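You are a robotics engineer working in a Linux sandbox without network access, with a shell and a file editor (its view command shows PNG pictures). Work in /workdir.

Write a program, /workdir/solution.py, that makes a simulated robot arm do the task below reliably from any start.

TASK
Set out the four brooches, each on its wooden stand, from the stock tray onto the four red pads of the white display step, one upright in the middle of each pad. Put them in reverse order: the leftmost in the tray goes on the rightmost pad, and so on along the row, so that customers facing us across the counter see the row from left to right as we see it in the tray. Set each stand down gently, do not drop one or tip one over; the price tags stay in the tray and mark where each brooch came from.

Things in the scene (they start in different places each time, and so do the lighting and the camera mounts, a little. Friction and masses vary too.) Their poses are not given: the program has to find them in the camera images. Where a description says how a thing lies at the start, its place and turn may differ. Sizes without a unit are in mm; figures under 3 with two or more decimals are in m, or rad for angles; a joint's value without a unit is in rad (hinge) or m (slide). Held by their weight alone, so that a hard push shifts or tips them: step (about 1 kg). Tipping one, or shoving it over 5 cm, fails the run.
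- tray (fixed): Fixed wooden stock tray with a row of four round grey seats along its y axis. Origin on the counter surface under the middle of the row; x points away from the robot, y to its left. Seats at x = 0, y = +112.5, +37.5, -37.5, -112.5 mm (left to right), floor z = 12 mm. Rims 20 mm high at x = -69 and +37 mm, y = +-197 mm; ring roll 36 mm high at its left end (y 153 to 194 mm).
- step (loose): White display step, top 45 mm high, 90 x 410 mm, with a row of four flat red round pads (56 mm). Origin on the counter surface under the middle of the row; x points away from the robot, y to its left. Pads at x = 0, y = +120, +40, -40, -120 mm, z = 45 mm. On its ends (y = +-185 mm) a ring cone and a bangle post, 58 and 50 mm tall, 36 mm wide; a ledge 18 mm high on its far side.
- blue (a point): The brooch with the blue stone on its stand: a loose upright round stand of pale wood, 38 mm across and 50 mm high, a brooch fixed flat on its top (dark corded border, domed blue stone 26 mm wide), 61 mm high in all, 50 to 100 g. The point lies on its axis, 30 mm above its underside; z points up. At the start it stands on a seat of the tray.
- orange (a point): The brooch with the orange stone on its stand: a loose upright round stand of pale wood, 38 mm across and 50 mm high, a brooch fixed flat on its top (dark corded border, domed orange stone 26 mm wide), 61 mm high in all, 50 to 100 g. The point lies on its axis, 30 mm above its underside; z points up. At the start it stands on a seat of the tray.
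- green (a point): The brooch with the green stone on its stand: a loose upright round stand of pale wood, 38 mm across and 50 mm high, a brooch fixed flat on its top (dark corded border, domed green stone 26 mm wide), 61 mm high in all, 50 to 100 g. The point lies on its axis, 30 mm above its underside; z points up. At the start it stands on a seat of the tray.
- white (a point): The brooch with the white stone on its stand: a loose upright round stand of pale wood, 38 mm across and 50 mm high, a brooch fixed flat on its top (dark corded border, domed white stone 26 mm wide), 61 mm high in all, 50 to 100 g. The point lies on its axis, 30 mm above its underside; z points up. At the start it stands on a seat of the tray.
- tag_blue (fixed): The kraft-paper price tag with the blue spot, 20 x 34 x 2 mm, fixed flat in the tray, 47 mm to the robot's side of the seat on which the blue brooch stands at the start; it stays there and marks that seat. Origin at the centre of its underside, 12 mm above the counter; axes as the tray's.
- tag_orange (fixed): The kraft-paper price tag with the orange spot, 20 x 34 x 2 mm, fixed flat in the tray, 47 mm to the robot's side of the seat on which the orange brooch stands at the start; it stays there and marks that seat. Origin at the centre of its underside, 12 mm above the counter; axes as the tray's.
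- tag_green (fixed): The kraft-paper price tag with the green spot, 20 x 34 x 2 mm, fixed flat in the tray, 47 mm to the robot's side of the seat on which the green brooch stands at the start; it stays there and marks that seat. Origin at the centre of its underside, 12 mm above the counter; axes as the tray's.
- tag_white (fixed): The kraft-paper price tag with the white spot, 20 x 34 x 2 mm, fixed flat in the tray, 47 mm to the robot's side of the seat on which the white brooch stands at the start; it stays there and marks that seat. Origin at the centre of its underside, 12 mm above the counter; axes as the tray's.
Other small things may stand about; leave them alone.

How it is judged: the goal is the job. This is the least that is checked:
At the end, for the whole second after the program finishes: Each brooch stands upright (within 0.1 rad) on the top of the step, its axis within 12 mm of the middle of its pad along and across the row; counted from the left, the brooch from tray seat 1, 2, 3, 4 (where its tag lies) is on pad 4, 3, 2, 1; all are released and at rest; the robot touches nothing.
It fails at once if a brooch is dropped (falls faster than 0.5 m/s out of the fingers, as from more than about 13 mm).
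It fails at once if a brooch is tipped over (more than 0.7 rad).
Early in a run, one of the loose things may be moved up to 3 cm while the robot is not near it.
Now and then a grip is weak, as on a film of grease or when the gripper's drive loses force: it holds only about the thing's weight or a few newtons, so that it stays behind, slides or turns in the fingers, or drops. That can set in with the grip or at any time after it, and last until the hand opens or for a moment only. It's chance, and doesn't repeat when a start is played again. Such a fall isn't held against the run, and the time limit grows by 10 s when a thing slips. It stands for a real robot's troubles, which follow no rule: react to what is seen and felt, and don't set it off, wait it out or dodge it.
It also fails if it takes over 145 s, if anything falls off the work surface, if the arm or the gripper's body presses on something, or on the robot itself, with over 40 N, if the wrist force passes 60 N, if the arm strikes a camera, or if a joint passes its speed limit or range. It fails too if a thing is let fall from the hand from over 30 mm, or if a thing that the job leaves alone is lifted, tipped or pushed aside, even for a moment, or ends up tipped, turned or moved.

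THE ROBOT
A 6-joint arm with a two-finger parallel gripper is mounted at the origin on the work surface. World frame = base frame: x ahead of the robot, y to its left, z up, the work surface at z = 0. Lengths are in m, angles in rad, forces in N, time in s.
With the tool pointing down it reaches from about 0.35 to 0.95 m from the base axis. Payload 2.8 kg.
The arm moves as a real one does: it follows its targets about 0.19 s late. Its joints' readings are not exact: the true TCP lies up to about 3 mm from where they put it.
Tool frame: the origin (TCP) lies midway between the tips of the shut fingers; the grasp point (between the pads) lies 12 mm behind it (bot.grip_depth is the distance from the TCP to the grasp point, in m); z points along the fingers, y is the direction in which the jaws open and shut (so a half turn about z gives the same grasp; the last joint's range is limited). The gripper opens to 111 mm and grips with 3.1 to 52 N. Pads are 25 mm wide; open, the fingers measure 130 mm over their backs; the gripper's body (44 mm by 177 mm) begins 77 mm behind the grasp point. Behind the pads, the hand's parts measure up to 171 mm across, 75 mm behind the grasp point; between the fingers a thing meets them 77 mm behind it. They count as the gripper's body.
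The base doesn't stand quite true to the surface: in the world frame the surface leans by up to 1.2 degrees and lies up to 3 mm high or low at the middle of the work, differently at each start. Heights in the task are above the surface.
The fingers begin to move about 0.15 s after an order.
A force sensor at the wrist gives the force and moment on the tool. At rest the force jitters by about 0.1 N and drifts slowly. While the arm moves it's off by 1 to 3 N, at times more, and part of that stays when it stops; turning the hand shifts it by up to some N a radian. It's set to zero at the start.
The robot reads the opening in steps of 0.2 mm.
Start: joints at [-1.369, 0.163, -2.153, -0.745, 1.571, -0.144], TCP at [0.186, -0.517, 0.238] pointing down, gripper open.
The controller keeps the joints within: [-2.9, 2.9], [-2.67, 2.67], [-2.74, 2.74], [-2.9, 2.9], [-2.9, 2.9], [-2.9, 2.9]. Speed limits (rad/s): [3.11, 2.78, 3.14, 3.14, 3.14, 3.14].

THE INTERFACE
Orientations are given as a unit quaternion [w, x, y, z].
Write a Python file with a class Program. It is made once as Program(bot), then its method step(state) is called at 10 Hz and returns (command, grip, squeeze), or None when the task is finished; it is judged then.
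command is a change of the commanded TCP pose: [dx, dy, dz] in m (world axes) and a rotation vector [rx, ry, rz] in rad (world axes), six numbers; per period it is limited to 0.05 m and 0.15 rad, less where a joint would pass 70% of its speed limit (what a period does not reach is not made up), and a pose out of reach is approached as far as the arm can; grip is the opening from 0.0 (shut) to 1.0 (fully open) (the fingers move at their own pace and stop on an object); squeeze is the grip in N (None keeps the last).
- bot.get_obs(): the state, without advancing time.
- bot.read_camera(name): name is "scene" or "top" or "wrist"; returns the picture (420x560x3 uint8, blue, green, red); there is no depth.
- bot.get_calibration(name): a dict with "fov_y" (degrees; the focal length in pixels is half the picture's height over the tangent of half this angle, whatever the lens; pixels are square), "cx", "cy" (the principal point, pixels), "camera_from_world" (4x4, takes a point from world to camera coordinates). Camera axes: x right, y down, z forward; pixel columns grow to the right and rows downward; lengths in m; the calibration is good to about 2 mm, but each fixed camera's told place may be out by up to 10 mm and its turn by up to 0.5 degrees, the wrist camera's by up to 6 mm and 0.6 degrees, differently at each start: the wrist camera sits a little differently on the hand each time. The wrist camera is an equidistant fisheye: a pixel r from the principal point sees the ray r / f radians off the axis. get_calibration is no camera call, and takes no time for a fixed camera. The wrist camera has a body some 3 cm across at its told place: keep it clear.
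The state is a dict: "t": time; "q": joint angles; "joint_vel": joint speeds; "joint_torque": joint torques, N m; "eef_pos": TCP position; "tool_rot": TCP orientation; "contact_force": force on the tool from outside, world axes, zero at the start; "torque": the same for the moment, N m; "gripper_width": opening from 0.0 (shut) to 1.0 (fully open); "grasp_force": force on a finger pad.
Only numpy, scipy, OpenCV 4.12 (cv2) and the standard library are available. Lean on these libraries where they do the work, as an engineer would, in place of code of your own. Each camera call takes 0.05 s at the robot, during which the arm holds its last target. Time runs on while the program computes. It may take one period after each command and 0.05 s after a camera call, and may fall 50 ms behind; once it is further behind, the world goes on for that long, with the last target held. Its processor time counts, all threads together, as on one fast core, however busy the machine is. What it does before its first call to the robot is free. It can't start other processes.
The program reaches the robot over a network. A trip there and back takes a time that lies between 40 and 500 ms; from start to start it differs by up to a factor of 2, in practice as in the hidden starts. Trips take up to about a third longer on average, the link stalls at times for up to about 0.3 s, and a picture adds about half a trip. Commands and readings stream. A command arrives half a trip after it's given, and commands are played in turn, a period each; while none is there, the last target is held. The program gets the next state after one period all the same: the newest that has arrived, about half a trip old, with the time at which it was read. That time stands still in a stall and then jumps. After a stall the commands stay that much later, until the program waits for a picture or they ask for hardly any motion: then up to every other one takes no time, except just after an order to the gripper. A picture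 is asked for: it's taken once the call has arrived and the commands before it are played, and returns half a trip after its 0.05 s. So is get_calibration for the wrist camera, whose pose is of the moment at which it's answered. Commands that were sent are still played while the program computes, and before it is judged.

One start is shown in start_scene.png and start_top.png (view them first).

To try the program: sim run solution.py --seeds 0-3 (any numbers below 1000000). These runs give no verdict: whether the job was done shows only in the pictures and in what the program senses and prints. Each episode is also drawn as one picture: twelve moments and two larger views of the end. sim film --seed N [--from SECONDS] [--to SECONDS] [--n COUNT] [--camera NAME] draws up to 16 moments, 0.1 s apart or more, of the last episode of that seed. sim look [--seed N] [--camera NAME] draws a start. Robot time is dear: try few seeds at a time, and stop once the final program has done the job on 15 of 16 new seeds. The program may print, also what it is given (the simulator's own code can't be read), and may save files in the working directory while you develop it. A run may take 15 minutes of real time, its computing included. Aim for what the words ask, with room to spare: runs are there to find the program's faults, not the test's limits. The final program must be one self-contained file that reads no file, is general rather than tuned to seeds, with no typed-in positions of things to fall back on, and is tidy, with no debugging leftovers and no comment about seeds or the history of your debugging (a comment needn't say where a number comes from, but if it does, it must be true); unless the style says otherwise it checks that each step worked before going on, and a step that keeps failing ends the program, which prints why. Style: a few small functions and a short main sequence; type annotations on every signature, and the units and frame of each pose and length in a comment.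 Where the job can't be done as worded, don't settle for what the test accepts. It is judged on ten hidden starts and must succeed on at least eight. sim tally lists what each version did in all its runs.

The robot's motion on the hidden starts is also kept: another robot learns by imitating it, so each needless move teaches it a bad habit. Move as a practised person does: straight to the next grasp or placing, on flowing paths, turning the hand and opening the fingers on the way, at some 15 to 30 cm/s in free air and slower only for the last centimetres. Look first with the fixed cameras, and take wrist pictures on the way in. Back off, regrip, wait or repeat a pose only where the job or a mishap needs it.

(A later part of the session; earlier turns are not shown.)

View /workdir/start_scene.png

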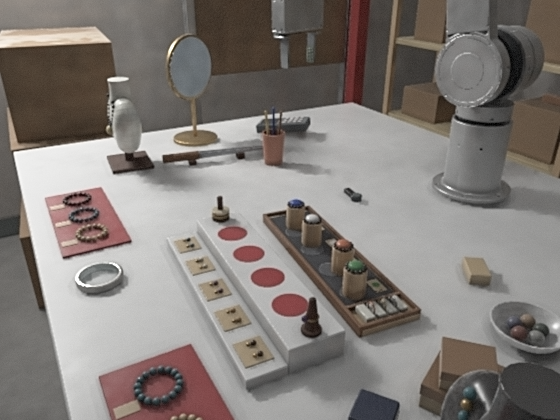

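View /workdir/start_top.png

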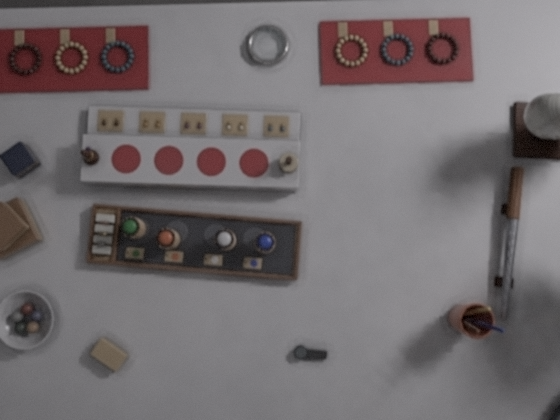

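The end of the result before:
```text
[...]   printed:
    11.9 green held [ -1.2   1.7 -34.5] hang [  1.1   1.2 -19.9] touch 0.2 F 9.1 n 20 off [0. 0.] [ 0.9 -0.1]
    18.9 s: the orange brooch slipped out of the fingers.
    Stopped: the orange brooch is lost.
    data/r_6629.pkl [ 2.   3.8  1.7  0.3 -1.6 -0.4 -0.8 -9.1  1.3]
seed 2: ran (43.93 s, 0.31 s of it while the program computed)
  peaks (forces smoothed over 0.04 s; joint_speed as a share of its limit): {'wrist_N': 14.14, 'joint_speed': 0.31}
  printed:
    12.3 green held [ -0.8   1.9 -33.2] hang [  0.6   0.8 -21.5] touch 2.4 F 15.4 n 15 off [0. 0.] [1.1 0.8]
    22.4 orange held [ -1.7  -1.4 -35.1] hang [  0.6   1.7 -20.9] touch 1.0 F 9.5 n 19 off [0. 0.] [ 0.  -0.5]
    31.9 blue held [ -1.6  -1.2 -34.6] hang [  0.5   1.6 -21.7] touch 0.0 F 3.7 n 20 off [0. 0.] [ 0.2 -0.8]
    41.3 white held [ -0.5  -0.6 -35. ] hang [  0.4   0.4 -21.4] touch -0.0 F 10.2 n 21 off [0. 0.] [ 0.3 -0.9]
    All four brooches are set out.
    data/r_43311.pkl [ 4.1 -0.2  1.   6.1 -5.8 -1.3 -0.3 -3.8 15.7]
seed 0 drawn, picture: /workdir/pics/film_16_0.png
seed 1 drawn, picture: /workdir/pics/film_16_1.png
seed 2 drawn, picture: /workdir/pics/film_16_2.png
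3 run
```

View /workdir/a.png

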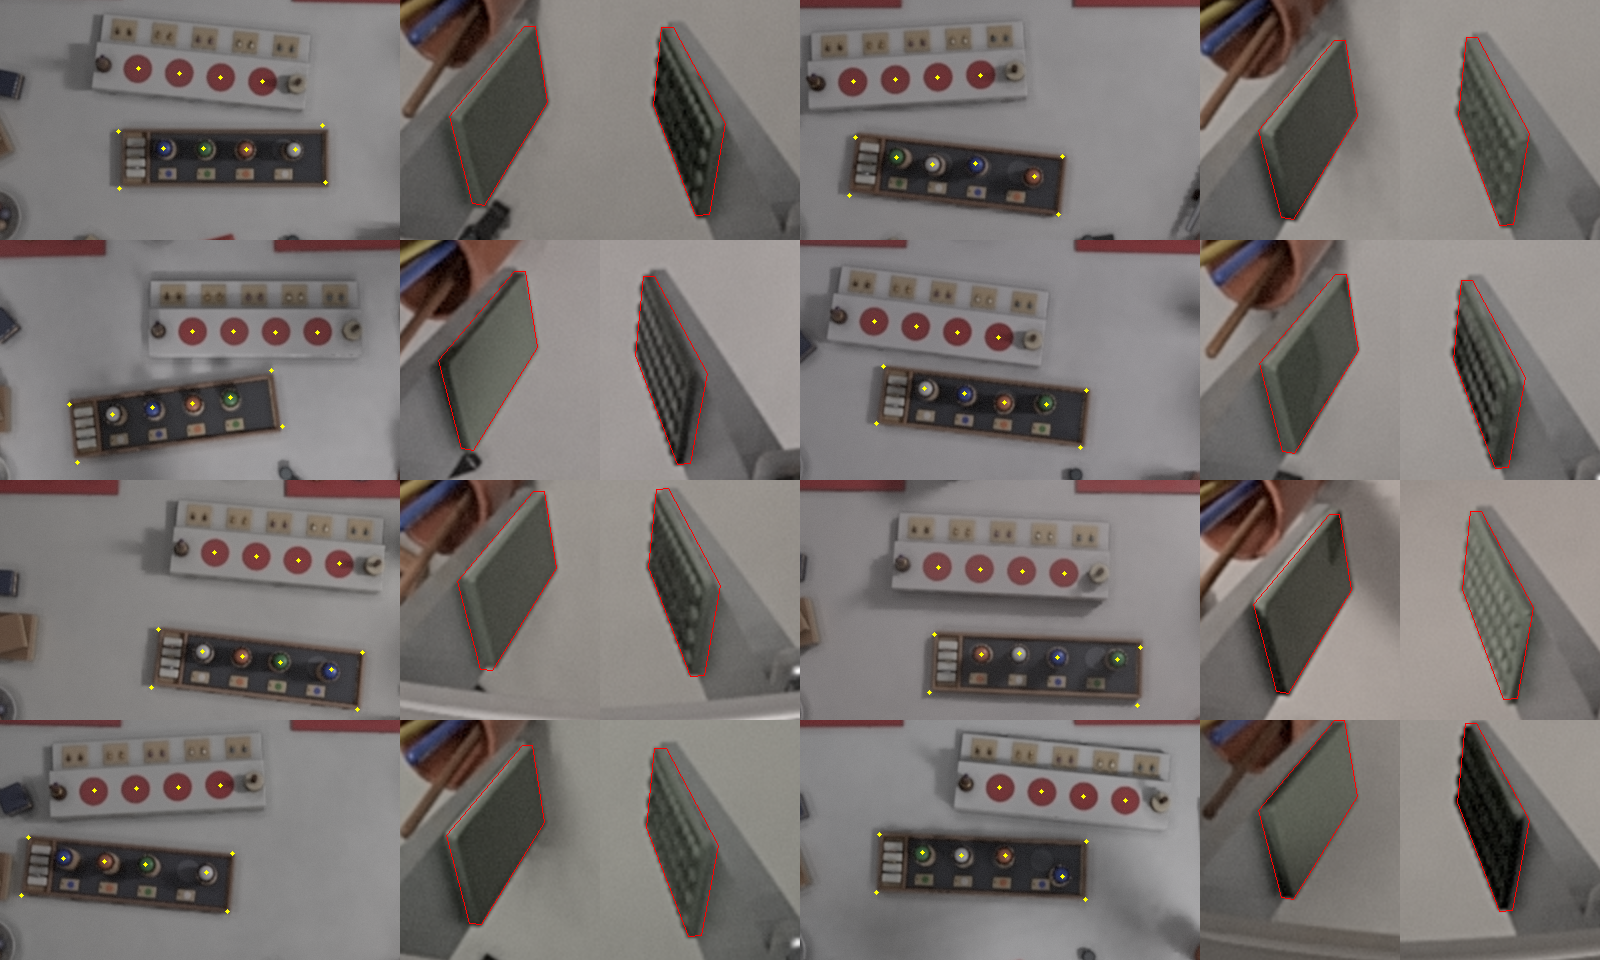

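```bash
cd /workdir; sim film --seed 1 --from 16.5 --to 20 --n 16 --camera scene; cat > lg.py <<'E'
import pickle,sys,numpy as np,cv2
np.set_printoptions(precision=1,suppress=True,linewidth=160)
pics,log,cals,_=pickle.load(open('data/r_%s.pkl'%sys.argv[1],'rb')); a,b=map(float,sys.argv[2:4])
for i,(st,p,g) in enumerate(log):
    for q in pics:
        if q[3]==i and a<q[2]['t']<b: print('  PIC %.2f'%q[2]['t'],q[2]['eef_pos']*1e3)
    if a<st['t']<b: print('%.2f'%st['t'],p*1e3,st['eef_pos']*1e3,st['contact_force'],'%.0f %.1f %.1f'%(g*1e3,st['gripper_width']*111,st['grasp_force']))
ims=[q[1] for q in pics if a<q[2]['t']<b+3]; ims+=[ims[0]*0]*(-len(ims)%3)
cv2.imwrite('a.png',np.vstack([np.hstack(ims[i:i+3]) for i in range(0,len(ims),3)]))
E
python3 lg.py 31312 29.5 39.5; python3 lg.py 6629 12 20.5; ls pics
```

View /workdir/a.png

View /workdir/pics/film_16_1.png

```text
picture: /workdir/pics/part_0_1.png
  PIC 29.68 [655.2  91.8 110.2]
29.74 [655.6  91.6 101.7] [655.4  91.8 110.1] [ 0.2  0.4 -0.7] 0 37.6 8.2
29.82 [655.7  91.4  95.1] [655.4  91.8 109.9] [-0.   0.6 -0.5] 0 37.6 8.2
29.98 [655.7  91.4  87.1] [655.4  91.8 109.5] [ 0.2  0.5 -0.6] 0 37.6 8.2
30.09 [655.7  91.4  77.6] [655.3  91.8 109.1] [-0.  -0.  -0.3] 0 37.6 8.2
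30.15 [655.7  91.4  70.9] [655.   91.8 108. ] [-0.6 -0.   0.3] 0 37.6 8.2
30.15 [655.7  91.4  68.9] [655.   91.8 108. ] [-0.6 -0.   0.3] 0 37.6 8.2
30.37 [655.7  91.4  68.9] [656.1  91.1  98.2] [ 0.3  0.  -1.1] 0 37.6 8.2
30.47 [655.7  91.4  68.6] [656.6  90.7  91.6] [ 0.3 -0.2 -1.2] 0 37.6 8.2
30.60 [655.7  91.4  68.3] [657.6  90.7  87.2] [ 0.2 -0.3 -0.1] 0 37.6 8.2
30.68 [655.7  91.4  68. ] [658.7  90.7  83.9] [-0.5 -0.1  0.6] 0 37.6 8.2
30.79 [655.7  91.4  67.7] [657.3  90.7  75.6] [-0.5  1.2 -0.1] 0 37.6 8.2
30.89 [655.7  91.4  67.4] [655.8  90.6  70.1] [-0.6 -0.  -0.8] 0 37.6 8.2
30.99 [655.7  91.4  67.1] [655.8  90.6  69.2] [-0.2  0.1 -0.2] 0 37.6 8.2
31.09 [655.7  91.4  66.8] [656.2  90.6  69.5] [ 0.1 -0.1 -0.7] 0 37.6 8.2
31.18 [655.7  91.4  66.5] [656.2  90.6  69.6] [-0.1 -0.  -0.4] 0 37.6 8.2
31.29 [655.7  91.4  66.2] [656.4  90.6  69.8] [-0.   0.2 -0.8] 0 37.6 8.2
31.39 [655.7  91.4  65.9] [656.2  90.6  69.2] [-0.3  0.  -0.4] 0 37.6 8.2
31.47 [655.7  91.4  65.6] [656.   90.6  68.5] [-0.5  0.3 -0.2] 0 37.6 8.2
31.59 [655.7  91.4  65.3] [656.   90.6  67.9] [-0.3  0.2  0.8] 0 37.6 8.2
31.69 [655.7  91.4  65. ] [656.   90.7  67.7] [-0.4  0.3  0.7] 0 37.6 8.2
31.79 [655.7  91.4  64.7] [656.1  90.6  67.4] [-0.3  0.2  0.8] 0 37.6 8.2
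31.82 [655.7  91.4  64.4] [656.   90.7  67.3] [0.1 0.1 1.1] 0 37.6 8.2
31.82 [655.7  91.4  64.1] [656.   90.7  67.3] [0.1 0.1 1.1] 0 37.6 8.2
32.09 [655.7  91.4  63.8] [656.1  90.6  66.5] [0.5 0.2 0.7] 0 37.6 8.2
32.19 [655.7  91.4  63.5] [656.   90.6  66.2] [0.3 0.1 1. ] 0 37.6 8.2
32.30 [655.7  91.4  63.2] [656.1  90.6  65.8] [ 0.7 -0.   0.9] 0 37.6 8.2
32.39 [655.7  91.4  62.9] [656.   90.7  65.5] [0.4 0.3 1.1] 0 37.6 8.2
32.44 [655.7  91.4  62.6] [656.   90.6  65.4] [0.3 0.2 1. ] 0 37.6 8.2
32.59 [655.7  91.4  64.9] [656.   90.7  64.9] [ 0.3 -0.4  1.3] 68 37.6 8.2
32.68 [655.7  91.4  64.9] [655.4  90.6  64.2] [ 0.2 -0.1  1.1] 68 37.6 8.2
32.76 [655.7  91.4  64.9] [655.4  90.6  64. ] [ 0.1 -0.   1.4] 68 37.6 8.2
  PIC 33.39 [655.3  90.6  63.1]
32.88 [655.7  91.4  65.8] [655.4  90.6  63.6] [ 0.1 -0.2  0.9] 68 37.6 8.2
33.49 [655.7  91.4  70.8] [655.3  90.7  63.1] [-0.1  0.2  0.4] 68 67.7 0.0
33.60 [655.7  91.4  80.8] [655.4  90.6  63.4] [ 0.5 -0.2  0.3] 68 67.9 0.0
33.71 [655.7  91.4  94.4] [655.4  90.6  64.3] [0.1 0.2 0.4] 68 68.1 0.0
33.81 [654.9  91.9 108.6] [655.4  90.6  65.1] [0.6 0.1 0.3] 68 68.1 0.0
33.91 [651.   94.1 120.5] [655.2  90.6  66.3] [ 0.5 -0.4  0.4] 68 68.1 0.0
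33.99 [642.9  98.8 127.8] [654.7  90.7  69.4] [ 0.3 -0.6 -0.1] 68 68.1 0.0
34.08 [630.3 106.  130.2] [654.6  90.7  75.5] [0.3 0.4 0.1] 68 68.1 0.0
34.20 [613.8 115.6 130.2] [653.9  90.8  88.7] [ 0.3 -0.6 -1.4] 68 68.1 0.0
34.30 [594.4 126.8 130.2] [653.3  90.7 102.4] [-0.6  0.1 -1.3] 68 68.1 0.0
34.36 [573.8 138.7 130.2] [653.3  90.8 111.1] [ 0.7 -0.3  0.1] 68 68.1 0.0
34.39 [553.6 150.3 130.2] [653.5  91.2 116.2] [-1.7 -1.3 -0.9] 68 68.1 0.0
34.58 [535.5 160.8 130.2] [640.3 100.6 130.8] [-0.7 -1.1  0.5] 68 68.1 0.0
34.67 [520.7 169.4 130.2] [624.3 108.4 129.7] [-0.8  0.7 -0.3] 68 68.1 0.0
34.80 [510.2 175.4 130.2] [614.8 114.9 131.5] [0.8 0.7 0. ] 68 68.1 0.0
34.88 [504.2 178.9 130.2] [604.  120.5 129.7] [0.3 2.1 0.9] 68 68.1 0.0
35.01 [501.9 180.2 130.2] [581.5 133.2 128.7] [ 0.8 -0.3 -1.5] 68 68.1 0.0
35.11 [501.7 180.3 130.2] [562.6 144.6 129.6] [ 1.7 -0.9  0.1] 68 68.1 0.0
35.16 [501.7 180.3 130.2] [553.3 150.1 130. ] [ 1.7 -1.4 -0.1] 68 68.1 0.0
35.26 [501.7 180.3 130.2] [536.1 160.2 130.4] [-0.1 -1.8  1.2] 68 68.1 0.0
  PIC 35.84 [502.1 179.6 130.4]
35.34 [501.7 180.3 129.1] [524.1 167.1 130.5] [0.6 0.2 2.1] 68 68.1 0.0
35.97 [501.7 180.3 123.3] [501.9 179.7 130.5] [ 0.  -0.1  0.2] 68 68.1 0.0
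36.06 [501.6 180.2 113.8] [501.8 179.8 130.6] [0.1 0.  0.3] 68 68.1 0.0
36.15 [501.5 180.2 102.4] [501.9 179.9 130.8] [-0.2 -0.1  0.4] 68 68.1 0.0
36.23 [501.4 180.2  90.1] [501.9 179.9 130.8] [-0.1 -0.  -0. ] 68 68.1 0.0
36.36 [501.4 180.2  77.7] [502.4 180.1 131.5] [-0.8 -0.7 -0.5] 68 68.1 0.0
36.42 [501.4 180.2  64. ] [503.4 180.3 132. ] [-0.6  0.1  0.4] 68 68.1 0.0
36.57 [501.4 180.2  51. ] [503.7 180.4 123. ] [0.2 0.7 0.8] 68 68.1 0.0
36.67 [501.4 180.2  41.7] [502.6 180.2 110.5] [ 0.4 -0.2 -0.7] 68 68.1 0.0
36.73 [501.4 180.2  37.4] [502.3 180.  102.2] [-0.2  0.4 -0.4] 68 68.1 0.0
36.80 [501.4 180.2  36.9] [502.1 180.1  94.1] [ 0.1  0.1 -0.1] 68 68.1 0.0
36.92 [501.4 180.2  36.9] [502.3 180.1  78.6] [ 0.7  1.1 -0.5] 0 68.1 0.0
37.06 [501.4 180.2  36.9] [502.  180.   60.9] [ 0.5 -0.9 -0.1] 0 68.1 0.0
  PIC 37.65 [500.5 179.7  38.2]
37.16 [501.4 180.2  36.9] [500.8 179.8  48.9] [-0.1  0.1  0. ] 0 68.1 0.0
37.75 [501.4 180.2  37.6] [500.6 179.7  38. ] [-2.5 -1.   9.8] 0 37.4 20.0
37.83 [501.4 180.2  41.8] [500.7 179.8  38. ] [-2.9 -0.8 10.8] 0 37.4 20.0
37.92 [501.4 180.2  51.1] [500.7 179.8  38. ] [-2.9 -1.1 10.9] 0 37.4 20.0
38.04 [501.4 180.2  65.3] [500.7 179.8  38. ] [-3.1 -0.7 11. ] 0 37.4 20.0
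38.13 [501.4 180.2  82.9] [500.7 179.7  38. ] [-0.1 -0.1  1. ] 0 37.4 20.0
38.25 [501.7 179.8 101.9] [500.6 179.7  37.9] [ 0.1 -0.2 -0. ] 0 37.8 5.5
38.35 [504.  177.4 119.7] [499.4 179.5  37.9] [ 0.2  0.  -0.5] 0 37.4 5.4
38.43 [509.3 171.7 134.3] [498.9 179.4  42.6] [ 0.1 -1.5 -0.9] 0 37.4 5.4
38.51 [518.2 162.3 144. ] [499.9 179.6  51.8] [-0.3 -1.  -0.5] 0 37.4 5.4
38.62 [518.2 162.3 144. ] [501.  179.8  70.1] [ 0.3 -0.1 -2. ] 68 27.6 0.4
38.75 [518.2 162.3 144. ] [501.3 179.9  91.3] [ 0.6  1.1 -1. ] 68 3.3 0.0
38.81 [518.2 162.3 144. ] [502.1 180.  101.9] [ 0.3  0.3 -0.3] 68 0.9 0.0
38.95 [517.4 163.2 144. ] [506.8 178.  126.1] [0.8 1.5 0.4] 68 0.4 0.0
38.98 [513.4 167.6 144. ] [509.  176.2 130.9] [0.8 2.  0.1] 68 0.4 0.0
39.10 [507.6 173.9 144. ] [515.4 169.9 142.4] [-0.1  0.8  0.8] 68 1.3 0.0
39.24 [503.1 178.8 144. ] [516.8 165.3 143.5] [-0.7  0.5 -0.3] 68 15.7 0.0
39.33 [501.8 180.2 144. ] [517.1 163.8 143.2] [-0.2  0.6  0.3] 68 27.0 0.0
39.44 [501.8 180.2 144. ] [517.1 163.2 143. ] [ 0.1  0.4 -0.1] 68 40.2 0.0
12.04 [656.4   2.8  68.4] [656.4   2.7  61.4] [ 0.6 -0.2  0. ] 68 67.7 0.0
12.19 [656.4   2.8  78.5] [656.    2.7  61. ] [-0.   0.1  0.2] 68 68.1 0.0
12.29 [656.3   2.8  91.8] [655.9   2.8  61. ] [ 0.3 -0.   0.3] 68 68.1 0.0
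12.39 [655.    2.9 105.4] [656.2   2.7  62.1] [ 0.5 -0.3 -0.1] 68 68.1 0.0
12.47 [649.8   3.3 116.1] [656.2   2.8  63.7] [-0.4  0.  -0.1] 68 68.1 0.0
12.57 [639.6   4.  122. ] [656.3   2.7  67.1] [0.3 0.3 0.6] 68 68.1 0.0
12.68 [624.3   5.2 123.3] [655.8   2.7  72.5] [-0.3  0.1  0.3] 68 68.1 0.0
12.78 [604.8   6.6 123.3] [655.3   2.8  81.1] [-0.5 -0.5  0.6] 68 68.1 0.0
12.88 [582.7   8.2 123.3] [655.2   2.8  95.7] [ 0.7 -0.2 -0.1] 68 68.1 0.0
13.00 [560.    9.9 123.3] [652.7   3.1 111.5] [ 0.3 -1.3  1.6] 68 68.1 0.0
13.07 [538.6  11.5 123.3] [648.    3.7 117.5] [0.5 0.2 0.6] 68 68.1 0.0
13.19 [520.4  12.8 123.3] [631.5   5.6 121.2] [0.  0.9 0.7] 68 68.1 0.0
13.27 [506.8  13.8 123.3] [618.7   7.1 121.4] [1.9 1.6 0.1] 68 68.1 0.0
13.40 [498.3  14.4 123.3] [592.9   9.3 121.9] [ 0.3 -0.5 -0.5] 68 68.1 0.0
13.48 [494.6  14.7 123.3] [575.   10.5 122. ] [-1.4 -1.4  0.1] 68 68.1 0.0
13.59 [494.   14.7 123.3] [551.7  12.1 122.4] [-1.  -1.3 -0.8] 68 68.1 0.0
13.68 [494.   14.7 123.3] [533.7  13.4 122.7] [ 1.  -1.2 -0.7] 68 68.1 0.0
13.79 [494.   14.7 123.3] [515.9  14.6 123. ] [ 0.4 -0.6 -0. ] 68 68.1 0.0
  PIC 14.34 [493.9  14.4 123.5]
13.90 [494.   14.7 122.2] [503.3  15.5 123.1] [ 0.2 -0.  -0.1] 68 68.1 0.0
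14.49 [493.9  14.6 116.4] [493.9  14.3 123.6] [0.1 0.3 0.3] 68 68.1 0.0
14.60 [493.9  14.5 106.9] [493.9  14.3 123.6] [ 0.2  0.3 -0.1] 68 68.1 0.0
14.71 [493.8  14.3  95.6] [493.9  14.3 123.6] [ 0.2  0.3 -0.1] 68 68.1 0.0
14.82 [493.8  14.3  83.6] [494.2  14.4 123.9] [-0.  -0.  -0.3] 68 68.1 0.0
14.91 [493.8  14.2  71.2] [495.4  14.2 125.1] [-0.1  0.1  0.7] 68 68.1 0.0
15.02 [493.8  14.2  57.5] [496.6  14.  121.7] [-0.2 -1.1  1.1] 68 68.1 0.0
15.08 [493.8  14.2  44.6] [496.2  14.  115.2] [ 0.4 -0.5  1.1] 68 68.1 0.0
15.17 [493.8  14.2  35.4] [495.4  13.9 105.4] [-0.3 -0.4 -0.3] 68 68.1 0.0
15.29 [493.8  14.2  31.4] [495.1  13.8  90.5] [-0.9  0.7 -0.5] 68 68.1 0.0
15.39 [493.8  14.2  30.9] [495.   13.8  78.4] [ 0.7 -0.3  0.9] 68 68.1 0.0
15.46 [493.8  14.2  30.9] [495.2  13.8  70.4] [-0.4  0.   0.3] 0 68.1 0.0
15.60 [493.8  14.2  30.9] [494.2  13.9  51.8] [-0.8 -0.3 -0.3] 0 68.1 0.0
  PIC 16.21 [493.7  13.9  32.4]
15.70 [493.8  14.2  30.9] [492.3  14.1  40.5] [-0.6 -0.9 -1.5] 0 68.1 0.0
16.28 [493.8  14.2  31.7] [493.8  13.9  32.1] [-1.5  0.4  6.1] 0 37.6 20.0
16.41 [493.8  14.2  36.6] [494.1  13.8  32.1] [-1.7  0.1  6.8] 0 37.6 20.0
16.50 [493.8  14.2  46.6] [494.1  13.9  32.1] [-1.6  0.1  6.5] 0 37.6 20.0
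16.62 [493.8  14.2  60.3] [494.2  13.9  32.1] [-1.5  0.4  6.6] 0 37.6 20.0
16.70 [494.3  13.9  75.3] [494.2  13.9  32.1] [-1.8  0.2  6.4] 0 37.6 20.0
16.82 [497.6  12.1  88.6] [494.1  13.9  32.1] [-0.4  0.1 -1.3] 0 37.6 19.9
16.89 [504.9   8.   97.6] [493.5  14.   32.8] [ 0.6  0.1 -1.3] 0 37.6 19.9
16.95 [516.8   1.4 101.6] [493.1  14.   35.6] [-0.4 -0.1 -0.6] 0 37.6 19.9
17.10 [532.9  -7.6 102. ] [495.9  13.6  54. ] [-0.1  0.7 -1.2] 0 37.6 19.9
17.23 [552.1 -18.3 102. ] [496.2  13.5  71. ] [ 0.3  0.6 -2.6] 0 37.6 19.9
17.28 [573.1 -30.  102. ] [496.4  12.9  78.3] [ 0.  -0.5 -1.6] 0 37.6 19.9
17.41 [594.2 -41.8 102. ] [503.4   9.3  93. ] [-1.  -0.6 -1. ] 0 37.6 19.9
17.50 [613.8 -52.8 102. ] [511.6   5.   99.3] [-0.1  0.8 -1.1] 0 37.6 19.9
17.58 [630.4 -62.1 102. ] [522.1  -0.8 102.9] [-0.8  0.8 -1.3] 0 37.6 19.9
17.71 [643.  -69.1 102. ] [543.9 -12.4 107.6] [ 1.2  2.4 -1.4] 0 37.6 19.9
17.82 [651.  -73.5 102. ] [563.7 -23.6 107.7] [ 0.2  0.6 -2.4] 0 37.6 19.9
17.88 [654.8 -75.6 102. ] [574.2 -29.6 107.3] [1.  0.4 0.2] 0 37.6 19.9
18.02 [655.6 -76.1 102. ] [603.1 -45.8 107.2] [ 0.5  0.7 -1.2] 0 37.6 19.9
18.12 [655.6 -76.1 102. ] [619.3 -55.1 107. ] [ 1.2 -0.  -0.1] 0 37.6 19.9
18.22 [655.6 -76.1 102. ] [634.  -63.5 106.7] [ 1.  -0.2  0.4] 0 37.6 19.9
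18.31 [655.6 -76.1 102. ] [644.  -69.3 106.5] [ 0.8  0.5 -1.5] 0 37.6 19.9
  PIC 18.88 [655.7 -76.3 103.2]
18.37 [655.6 -76.1 102. ] [648.6 -72.  106.3] [ 0.9 -0.4 -1. ] 68 37.6 19.9
18.94 [655.6 -76.1 102. ] [655.7 -76.3 103.1] [ 0.  -0.2 -0.7] 68 37.6 19.9
19.07 [655.6 -76.1 102. ] [655.7 -76.4 102.8] [ 0.1 -0.4 -0.8] 68 37.6 19.9
19.18 [655.6 -76.1 103.4] [655.7 -76.4 102.7] [-0.1 -0.2 -0.6] 68 37.6 19.9
19.24 [655.6 -76.1 109.3] [655.7 -76.4 102.7] [ 0.1  0.1 -0.7] 68 37.6 19.9
19.38 [655.3 -75.9 117.4] [655.8 -76.4 102.8] [ 0.  -0.3  0. ] 68 46.2 0.0
19.48 [652.8 -74.5 122.6] [655.8 -76.4 102.8] [ 0.2  0.1 -0.1] 68 57.9 0.0
19.57 [646.4 -71.  123.4] [655.8 -76.4 102.8] [ 0.1 -0.2  0.1] 68 66.3 0.0
19.66 [635.4 -64.8 123.4] [654.8 -76.2 101.9] [-1.  -0.3  0.5] 68 67.7 0.0
19.73 [620.2 -56.3 123.4] [653.8 -75.9 101.4] [-0.3 -0.3 -0.6] 68 67.9 0.0
19.88 [601.5 -45.9 123.4] [653.8 -76.1 110.6] [ 0.5  0.2 -0.7] 68 68.1 0.0
19.98 [580.7 -34.3 123.4] [655.6 -76.6 122. ] [-0.3 -0.3  0.9] 68 68.1 0.0
20.03 [559.5 -22.5 123.4] [654.2 -76.2 126. ] [ 0.2 -0.2  1.1] 68 68.1 0.0
20.11 [539.5 -11.3 123.4] [646.  -74.2 125. ] [-0.5  0.4 -0.5] 68 68.1 0.0
20.27 [522.1  -1.6 123.4] [624.7 -64.4 122.7] [ 2.4  1.5 -0.4] 68 68.1 0.0
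20.38 [508.7   5.9 123.4] [609.3 -55.3 123.3] [ 0.8 -0.8  0.4] 68 68.1 0.0
20.46 [499.7  11.  123.4] [597.  -48.3 123.6] [ 2.2 -0.3 -1.9] 68 68.1 0.0
film_10_2.png
film_10_3.png
film_11_3.png
film_13_0.png
film_13_7.png
film_16_0.png
film_16_1.png
film_16_2.png
film_8_0.png
film_8_1.png
film_8_2.png
film_8_3.png
film_8_4.png
film_8_5.png
film_8_6.png
film_8_7.png
part_0_1.png
```

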